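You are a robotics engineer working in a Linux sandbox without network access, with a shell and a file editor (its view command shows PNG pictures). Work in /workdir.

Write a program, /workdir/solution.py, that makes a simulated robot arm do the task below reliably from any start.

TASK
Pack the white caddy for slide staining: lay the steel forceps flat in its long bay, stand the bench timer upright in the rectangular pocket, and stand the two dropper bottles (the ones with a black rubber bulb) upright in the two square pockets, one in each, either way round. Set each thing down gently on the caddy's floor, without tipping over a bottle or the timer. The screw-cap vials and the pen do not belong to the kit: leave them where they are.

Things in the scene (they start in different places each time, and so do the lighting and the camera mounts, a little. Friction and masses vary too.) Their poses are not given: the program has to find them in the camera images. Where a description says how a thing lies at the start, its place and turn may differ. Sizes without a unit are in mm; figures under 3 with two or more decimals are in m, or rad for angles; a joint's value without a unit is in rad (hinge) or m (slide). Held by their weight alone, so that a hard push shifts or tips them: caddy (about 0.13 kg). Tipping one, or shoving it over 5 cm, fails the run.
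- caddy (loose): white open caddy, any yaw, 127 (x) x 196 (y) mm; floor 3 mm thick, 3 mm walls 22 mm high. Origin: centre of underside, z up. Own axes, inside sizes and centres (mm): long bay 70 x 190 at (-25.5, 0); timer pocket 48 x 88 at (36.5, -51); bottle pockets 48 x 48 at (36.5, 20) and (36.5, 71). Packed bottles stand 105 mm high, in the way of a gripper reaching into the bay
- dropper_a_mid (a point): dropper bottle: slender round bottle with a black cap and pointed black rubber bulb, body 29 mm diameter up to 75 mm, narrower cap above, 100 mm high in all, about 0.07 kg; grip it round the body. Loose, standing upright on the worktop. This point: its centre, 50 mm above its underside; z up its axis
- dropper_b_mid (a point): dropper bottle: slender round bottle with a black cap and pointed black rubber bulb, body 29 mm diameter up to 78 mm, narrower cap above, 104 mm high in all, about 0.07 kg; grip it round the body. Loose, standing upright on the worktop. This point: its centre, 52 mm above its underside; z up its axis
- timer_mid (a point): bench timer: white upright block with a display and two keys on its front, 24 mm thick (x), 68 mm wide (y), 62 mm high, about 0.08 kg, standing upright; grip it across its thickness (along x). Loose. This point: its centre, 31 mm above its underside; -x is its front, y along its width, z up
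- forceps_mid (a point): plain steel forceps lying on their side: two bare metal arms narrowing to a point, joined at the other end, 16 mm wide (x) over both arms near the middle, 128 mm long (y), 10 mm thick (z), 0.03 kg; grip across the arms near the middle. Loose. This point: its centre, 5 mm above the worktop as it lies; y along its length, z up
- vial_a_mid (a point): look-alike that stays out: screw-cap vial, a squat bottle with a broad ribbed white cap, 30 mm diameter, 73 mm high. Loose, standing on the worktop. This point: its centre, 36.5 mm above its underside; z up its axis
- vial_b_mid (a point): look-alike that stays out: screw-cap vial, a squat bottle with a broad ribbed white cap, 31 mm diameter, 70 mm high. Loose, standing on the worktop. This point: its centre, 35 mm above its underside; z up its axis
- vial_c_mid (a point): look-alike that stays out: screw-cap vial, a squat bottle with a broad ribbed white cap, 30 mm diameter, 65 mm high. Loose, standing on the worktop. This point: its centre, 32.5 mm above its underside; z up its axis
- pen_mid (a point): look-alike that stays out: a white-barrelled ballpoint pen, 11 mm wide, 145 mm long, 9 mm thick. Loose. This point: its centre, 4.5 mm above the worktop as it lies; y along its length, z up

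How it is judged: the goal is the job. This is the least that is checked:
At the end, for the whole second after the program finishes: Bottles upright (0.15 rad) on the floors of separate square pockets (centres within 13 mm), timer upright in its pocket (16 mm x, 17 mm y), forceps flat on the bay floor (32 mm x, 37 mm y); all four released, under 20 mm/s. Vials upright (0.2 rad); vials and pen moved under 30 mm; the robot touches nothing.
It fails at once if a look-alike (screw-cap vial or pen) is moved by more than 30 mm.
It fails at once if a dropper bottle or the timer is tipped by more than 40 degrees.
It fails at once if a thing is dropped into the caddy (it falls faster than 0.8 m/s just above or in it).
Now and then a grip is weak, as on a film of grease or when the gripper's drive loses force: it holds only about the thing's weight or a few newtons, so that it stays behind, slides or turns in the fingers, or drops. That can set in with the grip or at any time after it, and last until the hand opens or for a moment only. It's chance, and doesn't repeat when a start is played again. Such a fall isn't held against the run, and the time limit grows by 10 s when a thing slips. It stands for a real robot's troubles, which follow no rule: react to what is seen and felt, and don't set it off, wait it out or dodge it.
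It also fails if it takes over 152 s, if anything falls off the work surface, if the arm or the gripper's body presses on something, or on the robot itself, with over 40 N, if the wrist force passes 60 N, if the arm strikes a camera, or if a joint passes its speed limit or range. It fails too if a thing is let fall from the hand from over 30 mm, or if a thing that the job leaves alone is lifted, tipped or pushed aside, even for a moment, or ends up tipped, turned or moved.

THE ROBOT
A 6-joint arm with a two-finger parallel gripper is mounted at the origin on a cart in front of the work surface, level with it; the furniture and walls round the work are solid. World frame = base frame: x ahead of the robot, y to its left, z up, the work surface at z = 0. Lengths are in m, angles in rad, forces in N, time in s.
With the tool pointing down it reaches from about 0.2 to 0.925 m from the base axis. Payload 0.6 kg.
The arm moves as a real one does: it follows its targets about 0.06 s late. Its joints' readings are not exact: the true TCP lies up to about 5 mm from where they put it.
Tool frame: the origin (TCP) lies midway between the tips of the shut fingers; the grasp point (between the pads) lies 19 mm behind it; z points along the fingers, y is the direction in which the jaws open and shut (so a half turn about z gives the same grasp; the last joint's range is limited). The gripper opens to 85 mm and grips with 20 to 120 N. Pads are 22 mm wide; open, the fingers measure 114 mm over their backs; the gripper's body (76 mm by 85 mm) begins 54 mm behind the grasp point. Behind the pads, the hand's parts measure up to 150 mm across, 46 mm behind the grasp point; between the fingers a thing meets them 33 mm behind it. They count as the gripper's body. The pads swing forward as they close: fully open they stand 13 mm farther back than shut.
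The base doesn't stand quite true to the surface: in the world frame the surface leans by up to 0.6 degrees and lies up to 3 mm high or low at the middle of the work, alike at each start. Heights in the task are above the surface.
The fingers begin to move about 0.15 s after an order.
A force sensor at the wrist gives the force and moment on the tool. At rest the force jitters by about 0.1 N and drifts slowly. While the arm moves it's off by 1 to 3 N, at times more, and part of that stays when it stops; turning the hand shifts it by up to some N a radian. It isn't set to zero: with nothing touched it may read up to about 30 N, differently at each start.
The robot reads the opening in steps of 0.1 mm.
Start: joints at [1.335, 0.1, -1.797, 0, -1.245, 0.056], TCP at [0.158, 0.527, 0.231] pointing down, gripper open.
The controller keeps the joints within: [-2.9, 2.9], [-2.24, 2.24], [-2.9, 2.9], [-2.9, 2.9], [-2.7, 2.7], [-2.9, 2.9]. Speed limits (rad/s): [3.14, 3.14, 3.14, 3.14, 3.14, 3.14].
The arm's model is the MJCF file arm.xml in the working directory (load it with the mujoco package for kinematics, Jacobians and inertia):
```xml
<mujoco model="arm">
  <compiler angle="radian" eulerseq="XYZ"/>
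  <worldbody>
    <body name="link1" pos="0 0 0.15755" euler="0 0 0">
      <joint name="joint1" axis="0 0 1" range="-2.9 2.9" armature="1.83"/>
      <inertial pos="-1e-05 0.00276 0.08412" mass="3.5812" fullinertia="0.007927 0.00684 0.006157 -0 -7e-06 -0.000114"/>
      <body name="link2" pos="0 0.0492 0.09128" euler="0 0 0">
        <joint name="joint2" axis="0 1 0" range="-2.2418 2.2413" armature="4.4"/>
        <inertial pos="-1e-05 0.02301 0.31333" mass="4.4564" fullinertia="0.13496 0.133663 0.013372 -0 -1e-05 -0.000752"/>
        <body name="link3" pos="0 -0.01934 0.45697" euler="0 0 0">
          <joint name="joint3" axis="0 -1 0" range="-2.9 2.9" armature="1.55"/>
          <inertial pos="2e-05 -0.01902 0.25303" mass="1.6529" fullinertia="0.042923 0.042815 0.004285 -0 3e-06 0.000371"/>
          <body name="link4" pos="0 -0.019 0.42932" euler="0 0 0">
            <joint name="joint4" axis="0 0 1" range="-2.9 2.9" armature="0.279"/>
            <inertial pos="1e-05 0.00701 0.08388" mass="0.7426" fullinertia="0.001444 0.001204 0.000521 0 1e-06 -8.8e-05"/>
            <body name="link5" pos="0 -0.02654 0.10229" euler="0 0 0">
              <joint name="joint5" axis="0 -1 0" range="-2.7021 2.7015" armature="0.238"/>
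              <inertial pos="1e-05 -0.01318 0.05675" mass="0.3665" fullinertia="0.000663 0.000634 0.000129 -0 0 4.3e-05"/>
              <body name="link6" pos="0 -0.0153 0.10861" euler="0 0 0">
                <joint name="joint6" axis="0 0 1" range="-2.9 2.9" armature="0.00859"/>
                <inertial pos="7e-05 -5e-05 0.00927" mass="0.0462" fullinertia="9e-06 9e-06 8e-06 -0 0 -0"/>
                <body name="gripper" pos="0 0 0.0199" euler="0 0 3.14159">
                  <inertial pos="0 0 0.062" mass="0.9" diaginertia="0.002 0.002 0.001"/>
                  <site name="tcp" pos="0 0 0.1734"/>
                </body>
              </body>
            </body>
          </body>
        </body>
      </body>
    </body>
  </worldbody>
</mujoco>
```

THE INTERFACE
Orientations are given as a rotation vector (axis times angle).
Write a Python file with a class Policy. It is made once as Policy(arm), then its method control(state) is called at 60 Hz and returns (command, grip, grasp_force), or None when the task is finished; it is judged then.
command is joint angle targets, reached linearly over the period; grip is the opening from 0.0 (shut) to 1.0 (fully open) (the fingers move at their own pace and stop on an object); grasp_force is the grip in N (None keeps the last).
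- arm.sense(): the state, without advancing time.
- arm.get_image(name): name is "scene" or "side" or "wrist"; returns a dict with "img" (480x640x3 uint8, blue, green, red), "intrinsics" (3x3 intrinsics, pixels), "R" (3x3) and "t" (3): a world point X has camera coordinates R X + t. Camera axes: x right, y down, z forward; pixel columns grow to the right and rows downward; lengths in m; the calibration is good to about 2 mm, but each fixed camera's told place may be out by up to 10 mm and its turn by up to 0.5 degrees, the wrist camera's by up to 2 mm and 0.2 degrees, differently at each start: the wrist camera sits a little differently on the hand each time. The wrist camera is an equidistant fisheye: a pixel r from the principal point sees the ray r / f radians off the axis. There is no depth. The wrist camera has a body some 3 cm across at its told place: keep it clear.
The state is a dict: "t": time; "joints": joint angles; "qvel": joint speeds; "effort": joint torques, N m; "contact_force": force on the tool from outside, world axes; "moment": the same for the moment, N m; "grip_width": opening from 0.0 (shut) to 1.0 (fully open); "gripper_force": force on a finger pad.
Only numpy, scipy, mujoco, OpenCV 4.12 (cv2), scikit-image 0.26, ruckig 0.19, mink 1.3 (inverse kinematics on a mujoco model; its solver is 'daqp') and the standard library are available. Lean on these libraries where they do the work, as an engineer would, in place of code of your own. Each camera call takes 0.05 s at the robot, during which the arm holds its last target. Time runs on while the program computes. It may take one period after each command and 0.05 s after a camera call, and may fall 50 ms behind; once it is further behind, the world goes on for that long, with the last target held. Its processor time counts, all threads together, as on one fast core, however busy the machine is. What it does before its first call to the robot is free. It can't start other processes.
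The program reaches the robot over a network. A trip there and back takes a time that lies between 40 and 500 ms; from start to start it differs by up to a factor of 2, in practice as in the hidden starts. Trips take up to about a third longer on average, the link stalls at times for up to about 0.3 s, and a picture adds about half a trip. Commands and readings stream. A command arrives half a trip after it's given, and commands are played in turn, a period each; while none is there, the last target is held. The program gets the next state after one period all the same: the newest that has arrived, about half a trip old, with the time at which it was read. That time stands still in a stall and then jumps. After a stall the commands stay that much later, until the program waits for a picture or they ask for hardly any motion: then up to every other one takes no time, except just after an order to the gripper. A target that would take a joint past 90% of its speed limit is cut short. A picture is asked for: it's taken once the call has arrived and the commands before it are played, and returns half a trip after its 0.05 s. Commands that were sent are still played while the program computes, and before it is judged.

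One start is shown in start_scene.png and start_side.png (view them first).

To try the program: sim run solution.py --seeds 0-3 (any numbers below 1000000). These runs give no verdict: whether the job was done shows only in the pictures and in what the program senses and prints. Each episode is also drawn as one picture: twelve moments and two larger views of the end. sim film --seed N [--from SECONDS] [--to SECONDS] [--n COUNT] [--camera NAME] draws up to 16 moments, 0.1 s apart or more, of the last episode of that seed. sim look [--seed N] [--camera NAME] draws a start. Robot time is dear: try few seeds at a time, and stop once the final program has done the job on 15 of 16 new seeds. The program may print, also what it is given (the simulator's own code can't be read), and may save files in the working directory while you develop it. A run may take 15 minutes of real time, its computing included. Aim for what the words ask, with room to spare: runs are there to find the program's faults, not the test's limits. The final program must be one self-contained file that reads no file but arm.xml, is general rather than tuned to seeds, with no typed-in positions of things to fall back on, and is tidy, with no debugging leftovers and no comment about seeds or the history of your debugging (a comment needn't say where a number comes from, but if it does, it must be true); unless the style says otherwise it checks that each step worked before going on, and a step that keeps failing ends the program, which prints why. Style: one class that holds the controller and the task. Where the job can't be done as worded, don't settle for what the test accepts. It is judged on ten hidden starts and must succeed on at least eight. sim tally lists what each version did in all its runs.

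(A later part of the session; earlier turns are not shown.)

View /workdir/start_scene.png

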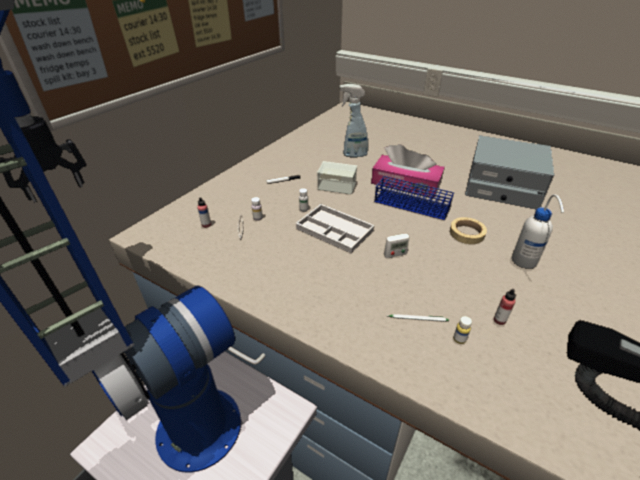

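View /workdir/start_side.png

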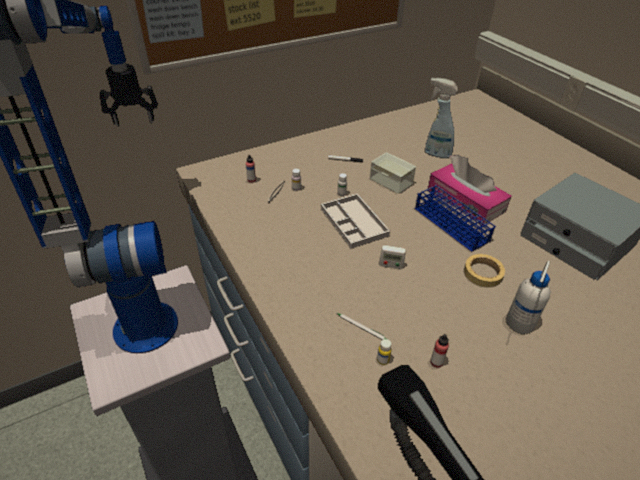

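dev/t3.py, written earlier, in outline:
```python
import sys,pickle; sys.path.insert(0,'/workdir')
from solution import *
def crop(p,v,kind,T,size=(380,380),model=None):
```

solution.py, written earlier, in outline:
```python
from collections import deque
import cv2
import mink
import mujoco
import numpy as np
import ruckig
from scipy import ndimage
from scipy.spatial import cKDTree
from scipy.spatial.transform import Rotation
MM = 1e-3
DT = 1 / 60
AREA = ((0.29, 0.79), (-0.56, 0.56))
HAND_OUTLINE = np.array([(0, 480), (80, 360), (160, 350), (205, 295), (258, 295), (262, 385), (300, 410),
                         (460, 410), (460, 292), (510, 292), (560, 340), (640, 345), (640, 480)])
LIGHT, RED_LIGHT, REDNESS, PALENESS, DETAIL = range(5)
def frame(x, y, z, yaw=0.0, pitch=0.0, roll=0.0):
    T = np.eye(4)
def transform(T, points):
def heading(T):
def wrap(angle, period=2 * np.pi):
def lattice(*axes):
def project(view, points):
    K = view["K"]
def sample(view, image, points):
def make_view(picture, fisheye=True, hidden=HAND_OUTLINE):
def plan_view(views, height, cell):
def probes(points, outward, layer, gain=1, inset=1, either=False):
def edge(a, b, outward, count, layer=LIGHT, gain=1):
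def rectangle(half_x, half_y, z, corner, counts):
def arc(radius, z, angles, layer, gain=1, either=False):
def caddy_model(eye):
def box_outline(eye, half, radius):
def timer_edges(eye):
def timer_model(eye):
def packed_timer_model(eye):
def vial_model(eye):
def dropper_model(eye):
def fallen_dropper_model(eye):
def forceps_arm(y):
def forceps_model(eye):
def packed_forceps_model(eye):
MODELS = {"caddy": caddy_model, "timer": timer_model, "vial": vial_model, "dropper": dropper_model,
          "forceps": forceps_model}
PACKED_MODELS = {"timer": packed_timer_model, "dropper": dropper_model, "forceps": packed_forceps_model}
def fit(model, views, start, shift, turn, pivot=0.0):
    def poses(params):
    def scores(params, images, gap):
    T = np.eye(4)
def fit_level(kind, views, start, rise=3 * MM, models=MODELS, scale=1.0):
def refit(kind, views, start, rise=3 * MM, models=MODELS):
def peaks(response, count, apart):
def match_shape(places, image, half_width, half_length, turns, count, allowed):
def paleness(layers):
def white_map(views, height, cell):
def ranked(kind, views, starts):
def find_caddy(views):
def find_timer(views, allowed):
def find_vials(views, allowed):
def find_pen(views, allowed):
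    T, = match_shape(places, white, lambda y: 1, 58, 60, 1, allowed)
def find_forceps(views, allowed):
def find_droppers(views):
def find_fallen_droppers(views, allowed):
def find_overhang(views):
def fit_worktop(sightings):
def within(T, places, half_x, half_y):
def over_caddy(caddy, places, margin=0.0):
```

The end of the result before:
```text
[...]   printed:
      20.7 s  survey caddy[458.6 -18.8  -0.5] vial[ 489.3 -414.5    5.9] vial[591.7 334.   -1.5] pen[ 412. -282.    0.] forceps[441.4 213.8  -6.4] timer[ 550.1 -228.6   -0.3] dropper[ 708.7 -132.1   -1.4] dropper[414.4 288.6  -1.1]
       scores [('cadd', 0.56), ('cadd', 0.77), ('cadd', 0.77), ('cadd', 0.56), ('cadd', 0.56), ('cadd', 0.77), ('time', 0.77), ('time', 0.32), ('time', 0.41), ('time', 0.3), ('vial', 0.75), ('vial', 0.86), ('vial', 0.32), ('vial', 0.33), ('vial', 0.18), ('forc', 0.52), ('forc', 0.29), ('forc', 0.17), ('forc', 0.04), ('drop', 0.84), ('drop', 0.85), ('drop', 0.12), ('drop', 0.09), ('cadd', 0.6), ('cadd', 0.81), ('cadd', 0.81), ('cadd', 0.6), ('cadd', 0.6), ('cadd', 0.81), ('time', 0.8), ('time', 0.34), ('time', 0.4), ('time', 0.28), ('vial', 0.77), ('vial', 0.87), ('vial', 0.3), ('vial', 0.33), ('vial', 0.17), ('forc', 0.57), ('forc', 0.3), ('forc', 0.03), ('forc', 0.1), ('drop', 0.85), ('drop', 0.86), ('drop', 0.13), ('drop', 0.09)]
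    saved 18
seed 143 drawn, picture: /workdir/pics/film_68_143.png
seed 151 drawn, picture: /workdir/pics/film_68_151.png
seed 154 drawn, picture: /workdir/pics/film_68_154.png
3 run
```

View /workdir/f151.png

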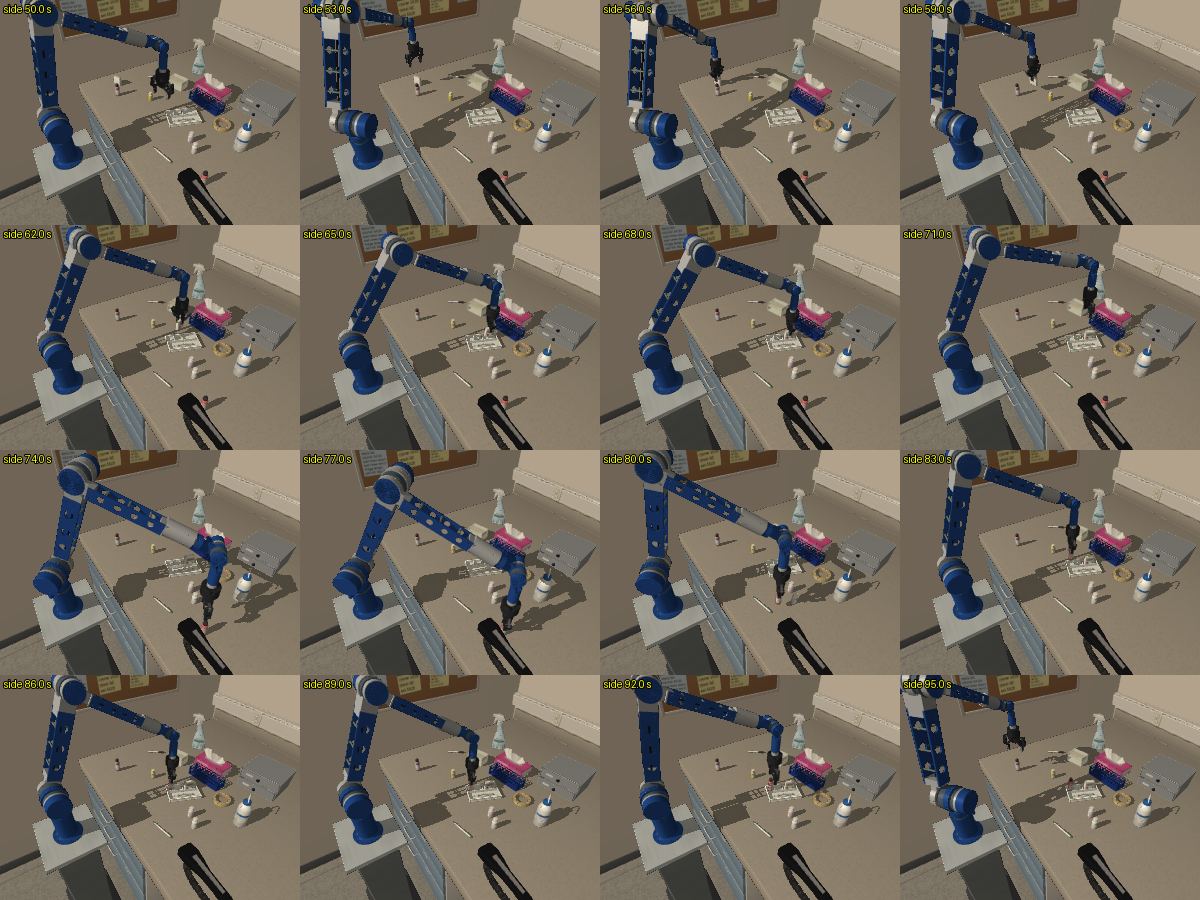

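```bash
cd /workdir && cat > dev/t11.py <<'E'
from t3 import *
O=[]
for n in eval(sys.argv[1]):
    R=pickle.load(open(f'dev/data/run_{n}.pk','rb')); I=R['img'][2:9]; V=[make_view(i) for i in I]
    p=Policy(None); p.take_stock(V); timer=p.kit[1]['frame']
    F=find_vials(V,lambda q: p.open_ground(q)&~within(timer,q,.025,.045)) if 0 else None
    la=p.look_alikes; p.look_alikes=[]
    F=find_vials(V,lambda q: p.open_ground(q)&~within(timer,q,.025,.045))
    print(n,[(round(s,2),(T[:3,3]/MM).round().tolist()) for T,s in F])
    for T,s in F[2:4]:
        o=np.argsort([np.linalg.norm(v['eye']-T[:3,3]) for v in V])[:4]
        O+=[cv2.resize(crop(I[i],V[i],'vial',T,(150,150)),(225,225)) for i in o]
tile(O,8)
E
python dev/t11.py "[18,19,20,16,17]"
```

View /workdir/m.png

```text
18 [(0.86, [489.0, -414.0, 6.0]), (0.75, [592.0, 334.0, -3.0]), (0.33, [795.0, -463.0, 5.0]), (0.32, [745.0, 392.0, -6.0]), (0.18, [753.0, -378.0, 11.0])]
19 [(0.77, [570.0, -318.0, 6.0]), (0.74, [604.0, -248.0, 3.0]), (0.42, [797.0, -468.0, -0.0]), (0.25, [759.0, 388.0, -3.0]), (0.21, [752.0, -378.0, 11.0])]
20 [(0.85, [521.0, 383.0, -10.0]), (0.84, [401.0, -410.0, 4.0]), (0.54, [512.0, -341.0, 2.0]), (0.38, [764.0, 393.0, -16.0]), (0.16, [665.0, -38.0, -4.0])]
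16 [(0.92, [607.0, -241.0, 4.0]), (0.89, [471.0, 421.0, -9.0]), (0.88, [468.0, -392.0, 3.0]), (0.36, [763.0, 396.0, -13.0]), (0.17, [287.0, -58.0, 17.0])]
17 [(0.89, [545.0, 327.0, -8.0]), (0.85, [483.0, 415.0, 0.0]), (0.79, [636.0, 229.0, -2.0]), (0.31, [765.0, 394.0, -17.0]), (0.17, [298.0, -54.0, 23.0])]
```

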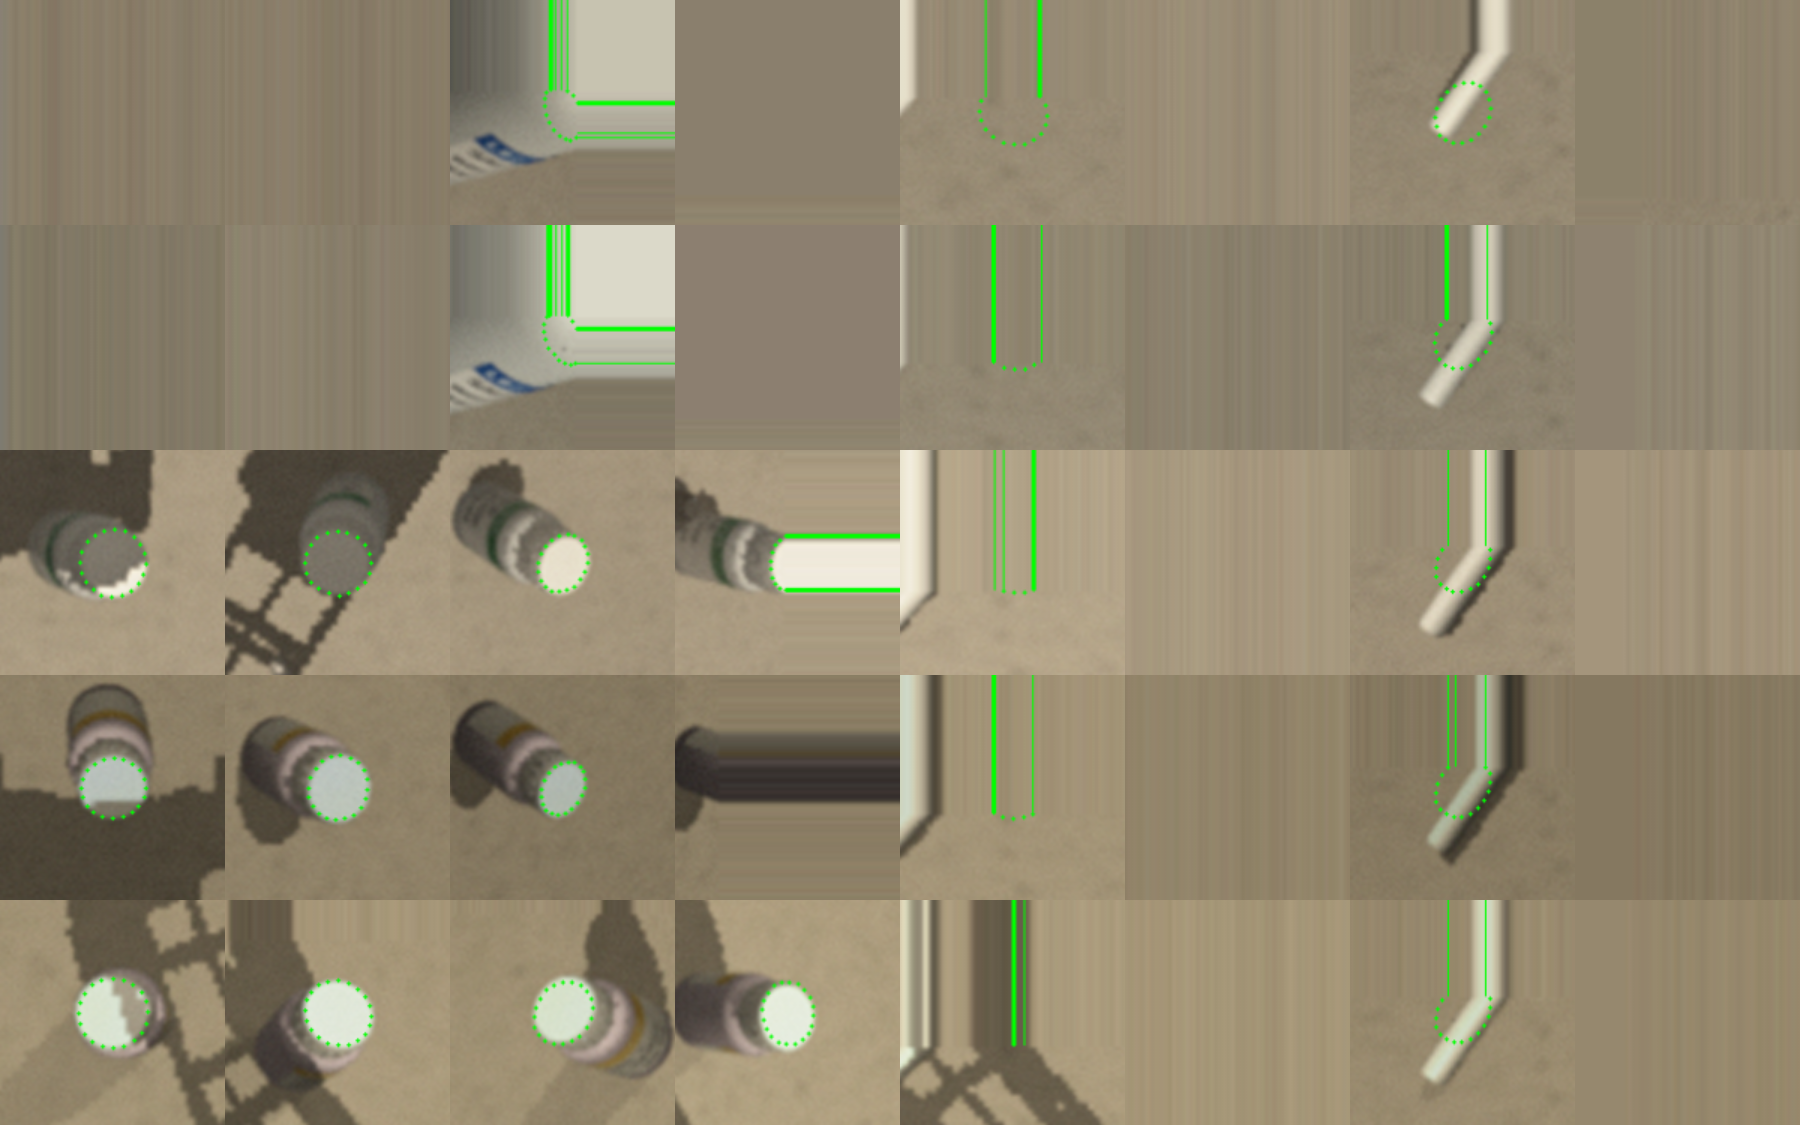

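```bash
cd /workdir && cat > dev/t12.py <<'E'
from t3 import *
O=[]
for n in (18,19,20):
    R=pickle.load(open(f'dev/data/run_{n}.pk','rb')); I=R['img'][2:9]; V=[make_view(i) for i in I]
    places,L=plan_view(V,.069,.002)
    ms=[np.clip(L[...,LIGHT]*.5+.5,0,1),np.clip(L[...,PALENESS]*2+.5,0,1),white_map(V,.069,.002)[1]]
    O.append(np.hstack([cv2.resize(np.hstack([I[1]['img'],I[2]['img']]),(667,250))]+[cv2.cvtColor(np.uint8(m[::-1,::-1]*255),cv2.COLOR_GRAY2BGR)[:250] for m in ms[1:]]))
    O.append(np.hstack([cv2.resize(np.hstack([I[3]['img'],I[0]['img']]),(667,250))]+[cv2.cvtColor(np.uint8(m[::-1,::-1]*255),cv2.COLOR_GRAY2BGR)[:250] for m in (ms[0],np.clip(L[...,DETAIL]*3,0,1))]))
cv2.imwrite('m.png',np.vstack(O))
E
python dev/t12.py
```

View /workdir/m.png

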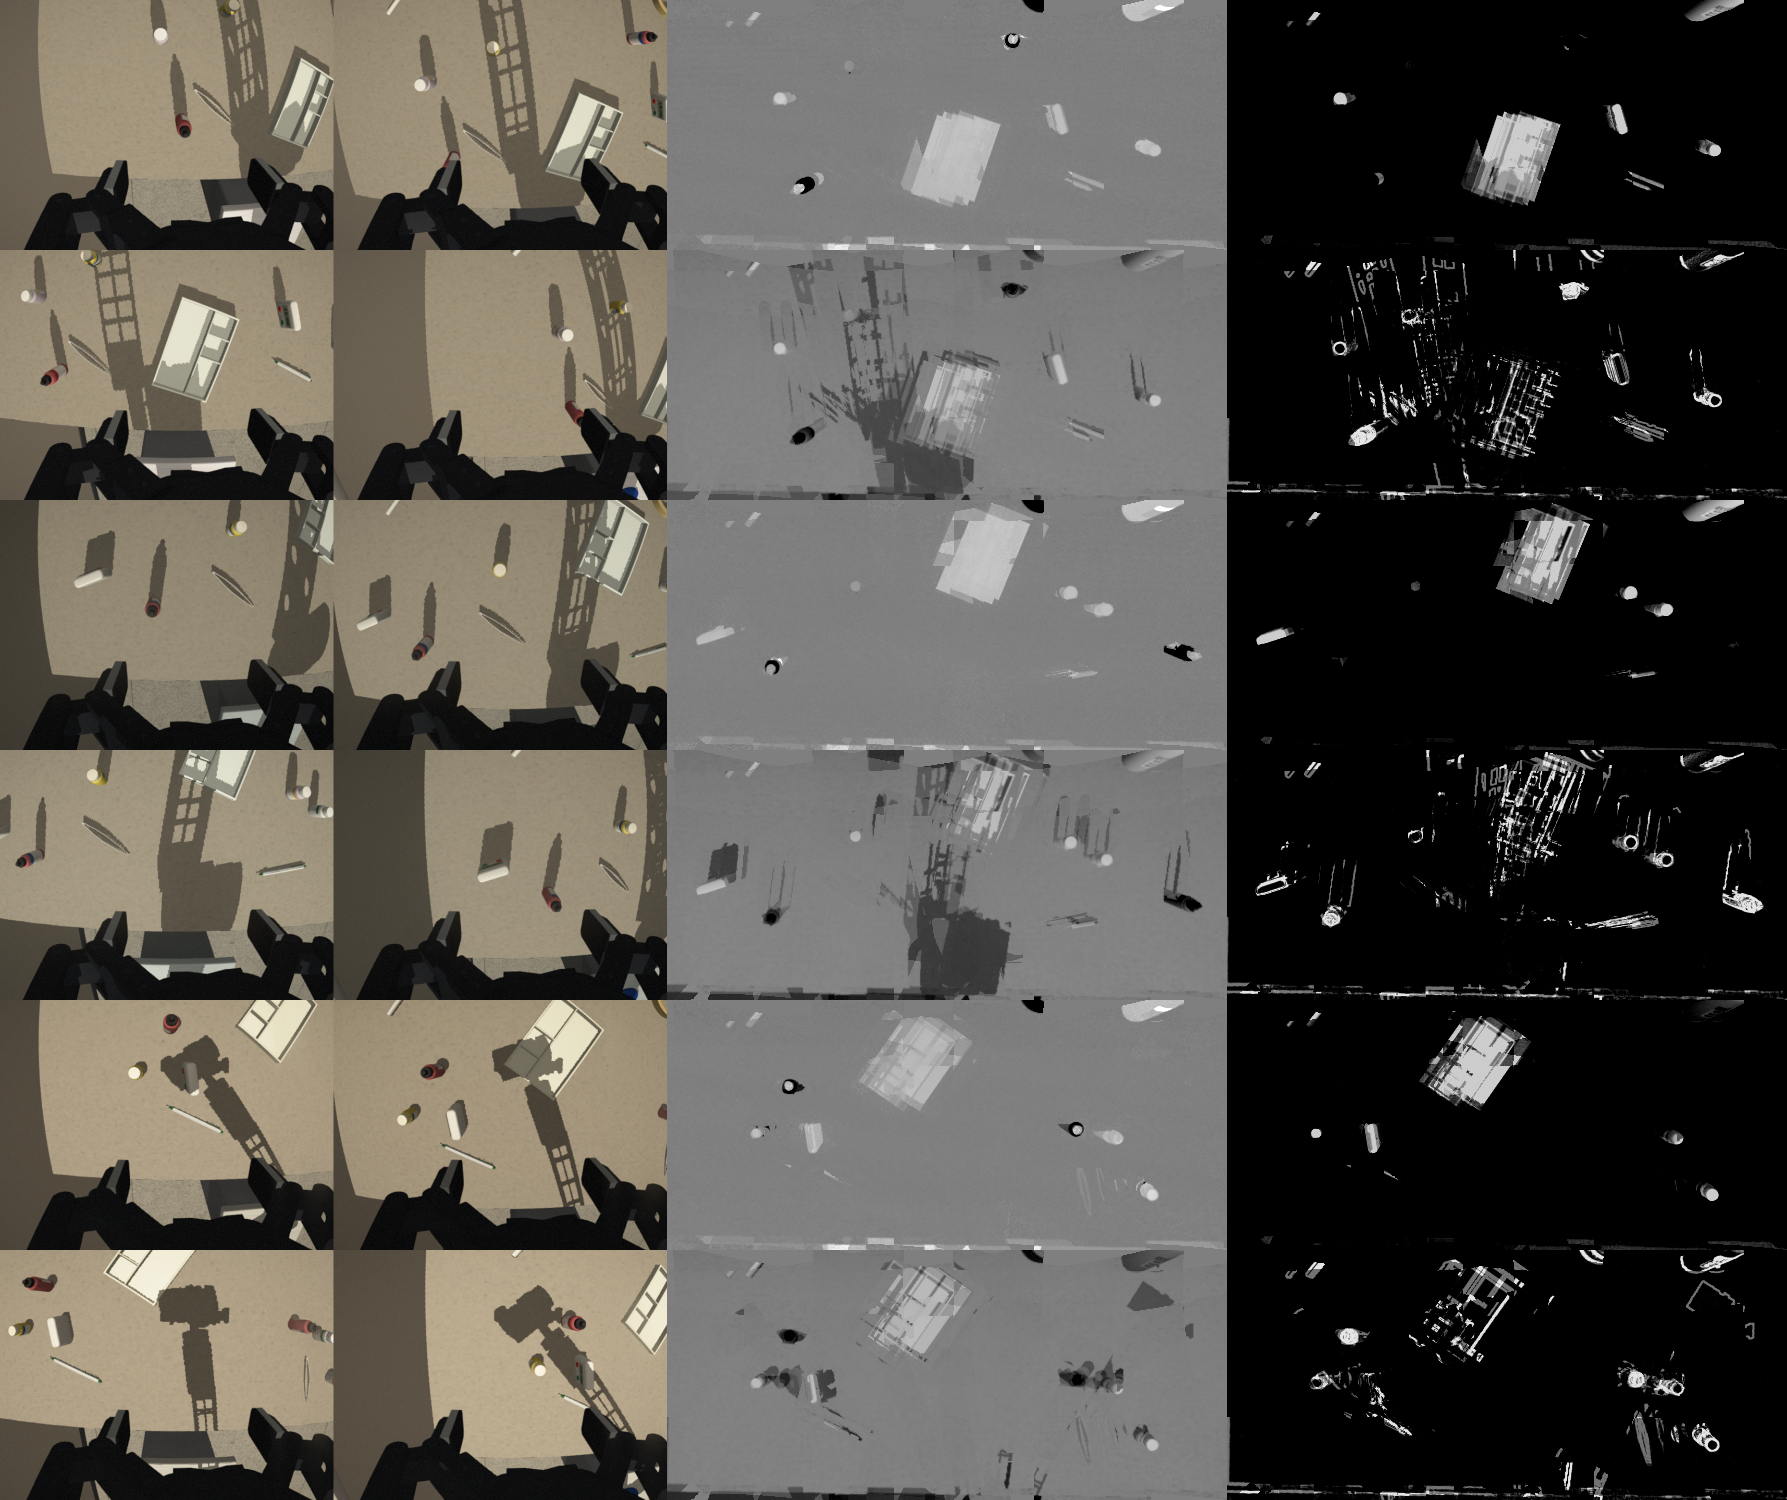

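```bash
cd /workdir && cat > dev/t13.py <<'E'
from t3 import *
import solution as S, time, os
def vial_model(eye):
    facing = np.arctan2(eye[1], eye[0])
    around = np.linspace(0, 2 * np.pi, 20, endpoint=False)
    parts=[arc(11, 69, around, LIGHT)]
    parts+=[arc(15, z, facing + np.array([-1.5,1.5]), PALENESS, 4, either=True) for z in range(4,52,6)]
    parts+=[arc(15, 1, facing + np.linspace(-1,1,6), PALENESS, 4, either=True)]
    return np.vstack(parts)
def cap(eye): return arc(11, 69, np.linspace(0, 2 * np.pi, 20, endpoint=False), LIGHT)
O=[];M=[]
for n in [0,2,3,4,6,7,9,11,12,13,15,16,17,18,19,20]:
    R=pickle.load(open(f'dev/data/run_{n}.pk','rb')); I=R['img'][2:9]; V=[make_view(i) for i in I]
    p=Policy(None); p.take_stock(V); timer=p.kit[1]['frame']; p.look_alikes=[]
    ok=lambda q: p.open_ground(q)&~within(timer,q,.025,.045)&~within(p.kit[2]['frame'],q,.025,.025)&~within(p.kit[3]['frame'],q,.025,.025)
    places,L=plan_view([dict(v,layers=abs(v['layers'])) for v in V],.055,.002)
    m=paleness(L); M.append(cv2.cvtColor(np.uint8(m[::-1,::-1]*255),cv2.COLOR_GRAY2BGR))
    st=match_shape(places,m,lambda y:10,10,1,6,ok)
    F=[fit_level('vial',V,T,models={'vial':vial_model}) for T in st]
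    G=[fit_level('vial',V,T,models={'vial':cap}) for T in st]
    print(n,[(round(s,2),round(g,2),(T[:2,3]/MM).round().astype(int).tolist(),int(np.linalg.norm(T[:2,3]-U[:2,3])/MM),int(np.linalg.norm(T[:2,3]-W[:2,3])/MM)) for (T,s),(W,g),U in zip(F,G,st)])
tile(M,3)
E
python dev/t13.py
```

View /workdir/m.png

```text
0 [(0.77, 0.81, [605, 193], 1, 0), (0.22, 0.45, [283, -121], 13, 2), (0.14, 0.21, [274, 139], 17, 28), (0.1, 0.09, [278, 200], 14, 8), (0.12, 0.18, [272, 401], 18, 5), (0.07, 0.06, [284, 500], 6, 14)]
2 [(0.78, 0.82, [626, 217], 0, 0), (0.09, 0.24, [293, 508], 10, 12), (0.08, 0.04, [285, 404], 6, 3), (0.79, 0.83, [425, 412], 3, 0), (0.49, 0.38, [463, -401], 18, 17), (0.16, 0.21, [304, 401], 51, 41)]
3 [(0.85, 0.89, [663, 252], 2, 0), (0.84, 0.89, [547, 374], 2, 0), (0.26, 0.36, [728, -32], 8, 1), (0.07, 0.1, [284, 495], 6, 11), (0.07, 0.04, [289, 404], 4, 3), (0.8, 0.77, [544, -333], 1, 1)]
4 [(0.79, 0.85, [644, 201], 0, 0), (0.75, 0.83, [586, 337], 1, 0), (0.09, 0.23, [287, 508], 12, 5), (0.07, 0.04, [287, 404], 4, 12), (0.38, 0.44, [662, -234], 5, 7), (0.07, 0.04, [273, 441], 17, 2)]
6 [(0.79, 0.88, [620, -194], 2, 0), (0.79, 0.89, [544, -321], 3, 0), (0.73, 0.85, [567, 354], 1, 1), (0.08, 0.22, [283, 507], 12, 12), (0.12, 0.03, [289, 419], 18, 18), (0.13, 0.17, [286, 165], 17, 2)]
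7 [(0.79, 0.8, [571, -360], 2, 0), (0.77, 0.8, [439, 398], 1, 0), (0.8, 0.75, [537, 311], 4, 1), (0.1, 0.18, [286, 142], 6, 29), (0.22, 0.0, [783, -197], 15, 15), (0.33, 0.35, [770, -413], 30, 34)]
9 [(0.76, 0.79, [526, -350], 0, 0), (0.8, 0.79, [434, -371], 3, 1), (0.8, 0.77, [473, 377], 5, 1), (0.23, 0.0, [784, -211], 19, 19), (0.1, 0.07, [282, 139], 8, 6), (0.2, 0.35, [769, -403], 18, 0)]
11 [(0.75, 0.81, [593, 361], 1, 0), (0.75, 0.82, [471, -391], 3, 0), (0.8, 0.85, [565, -364], 2, 1), (0.17, 0.0, [773, -204], 6, 6), (0.07, 0.01, [285, 142], 5, 1), (0.12, 0.16, [766, -394], 13, 2)]
12 [(0.76, 0.82, [576, 352], 0, 0), (0.76, 0.81, [475, 392], 3, 0), (0.24, 0.48, [794, -192], 5, 15), (0.29, 0.09, [793, -462], 4, 18), (0.07, 0.03, [283, 128], 9, 18), (0.85, 0.86, [629, 237], 2, 0)]
13 [(0.27, 0.55, [796, -195], 8, 7), (0.83, 0.89, [658, 227], 1, 0), (0.12, 0.04, [279, 138], 12, 4), (0.13, 0.0, [289, -136], 2, 2), (0.12, 0.05, [283, 400], 6, 12), (0.79, 0.8, [423, -380], 5, 0)]
15 [(0.72, 0.79, [583, 361], 1, 0), (0.27, 0.52, [793, -185], 8, 4), (0.12, 0.0, [285, -148], 11, 11), (0.12, 0.03, [281, 140], 9, 4), (0.81, 0.89, [575, -341], 1, 1), (0.79, 0.85, [412, -357], 3, 0)]
16 [(0.85, 0.92, [607, -241], 1, 0), (0.26, 0.52, [797, -193], 8, 5), (0.12, 0.0, [284, -149], 11, 11), (0.1, 0.06, [283, 141], 7, 14), (0.82, 0.89, [470, 422], 5, 0), (0.82, 0.88, [468, -393], 3, 0)]
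17 [(0.75, 0.79, [636, 229], 1, 0), (0.87, 0.89, [545, 327], 1, 0), (0.8, 0.85, [483, 415], 1, 0), (0.1, 0.03, [277, 129], 15, 12), (0.25, 0.52, [795, -188], 9, 4), (0.07, 0.03, [289, 406], 5, 24)]
18 [(0.75, 0.75, [592, 334], 0, 0), (0.08, 0.04, [283, 120], 6, 11), (0.23, 0.38, [784, -183], 11, 44), (0.26, 0.86, [492, -408], 10, 6), (0.18, 0.24, [419, 259], 10, 10), (0.38, 0.34, [787, -446], 13, 7)]
19 [(0.74, 0.74, [604, -248], 1, 0), (0.77, 0.77, [570, -318], 1, 0), (0.12, 0.03, [279, 140], 11, 7), (0.24, 0.32, [789, -214], 21, 12), (0.23, 0.2, [472, -458], 16, 6), (0.41, 0.42, [795, -462], 7, 4)]
20 [(0.63, 0.54, [512, -341], 1, 0), (0.14, 0.02, [298, 142], 7, 44), (0.79, 0.84, [400, -411], 6, 0), (0.87, 0.85, [521, 383], 4, 0), (0.19, 0.47, [786, -205], 11, 16), (0.32, 0.21, [798, -465], 10, 24)]
```

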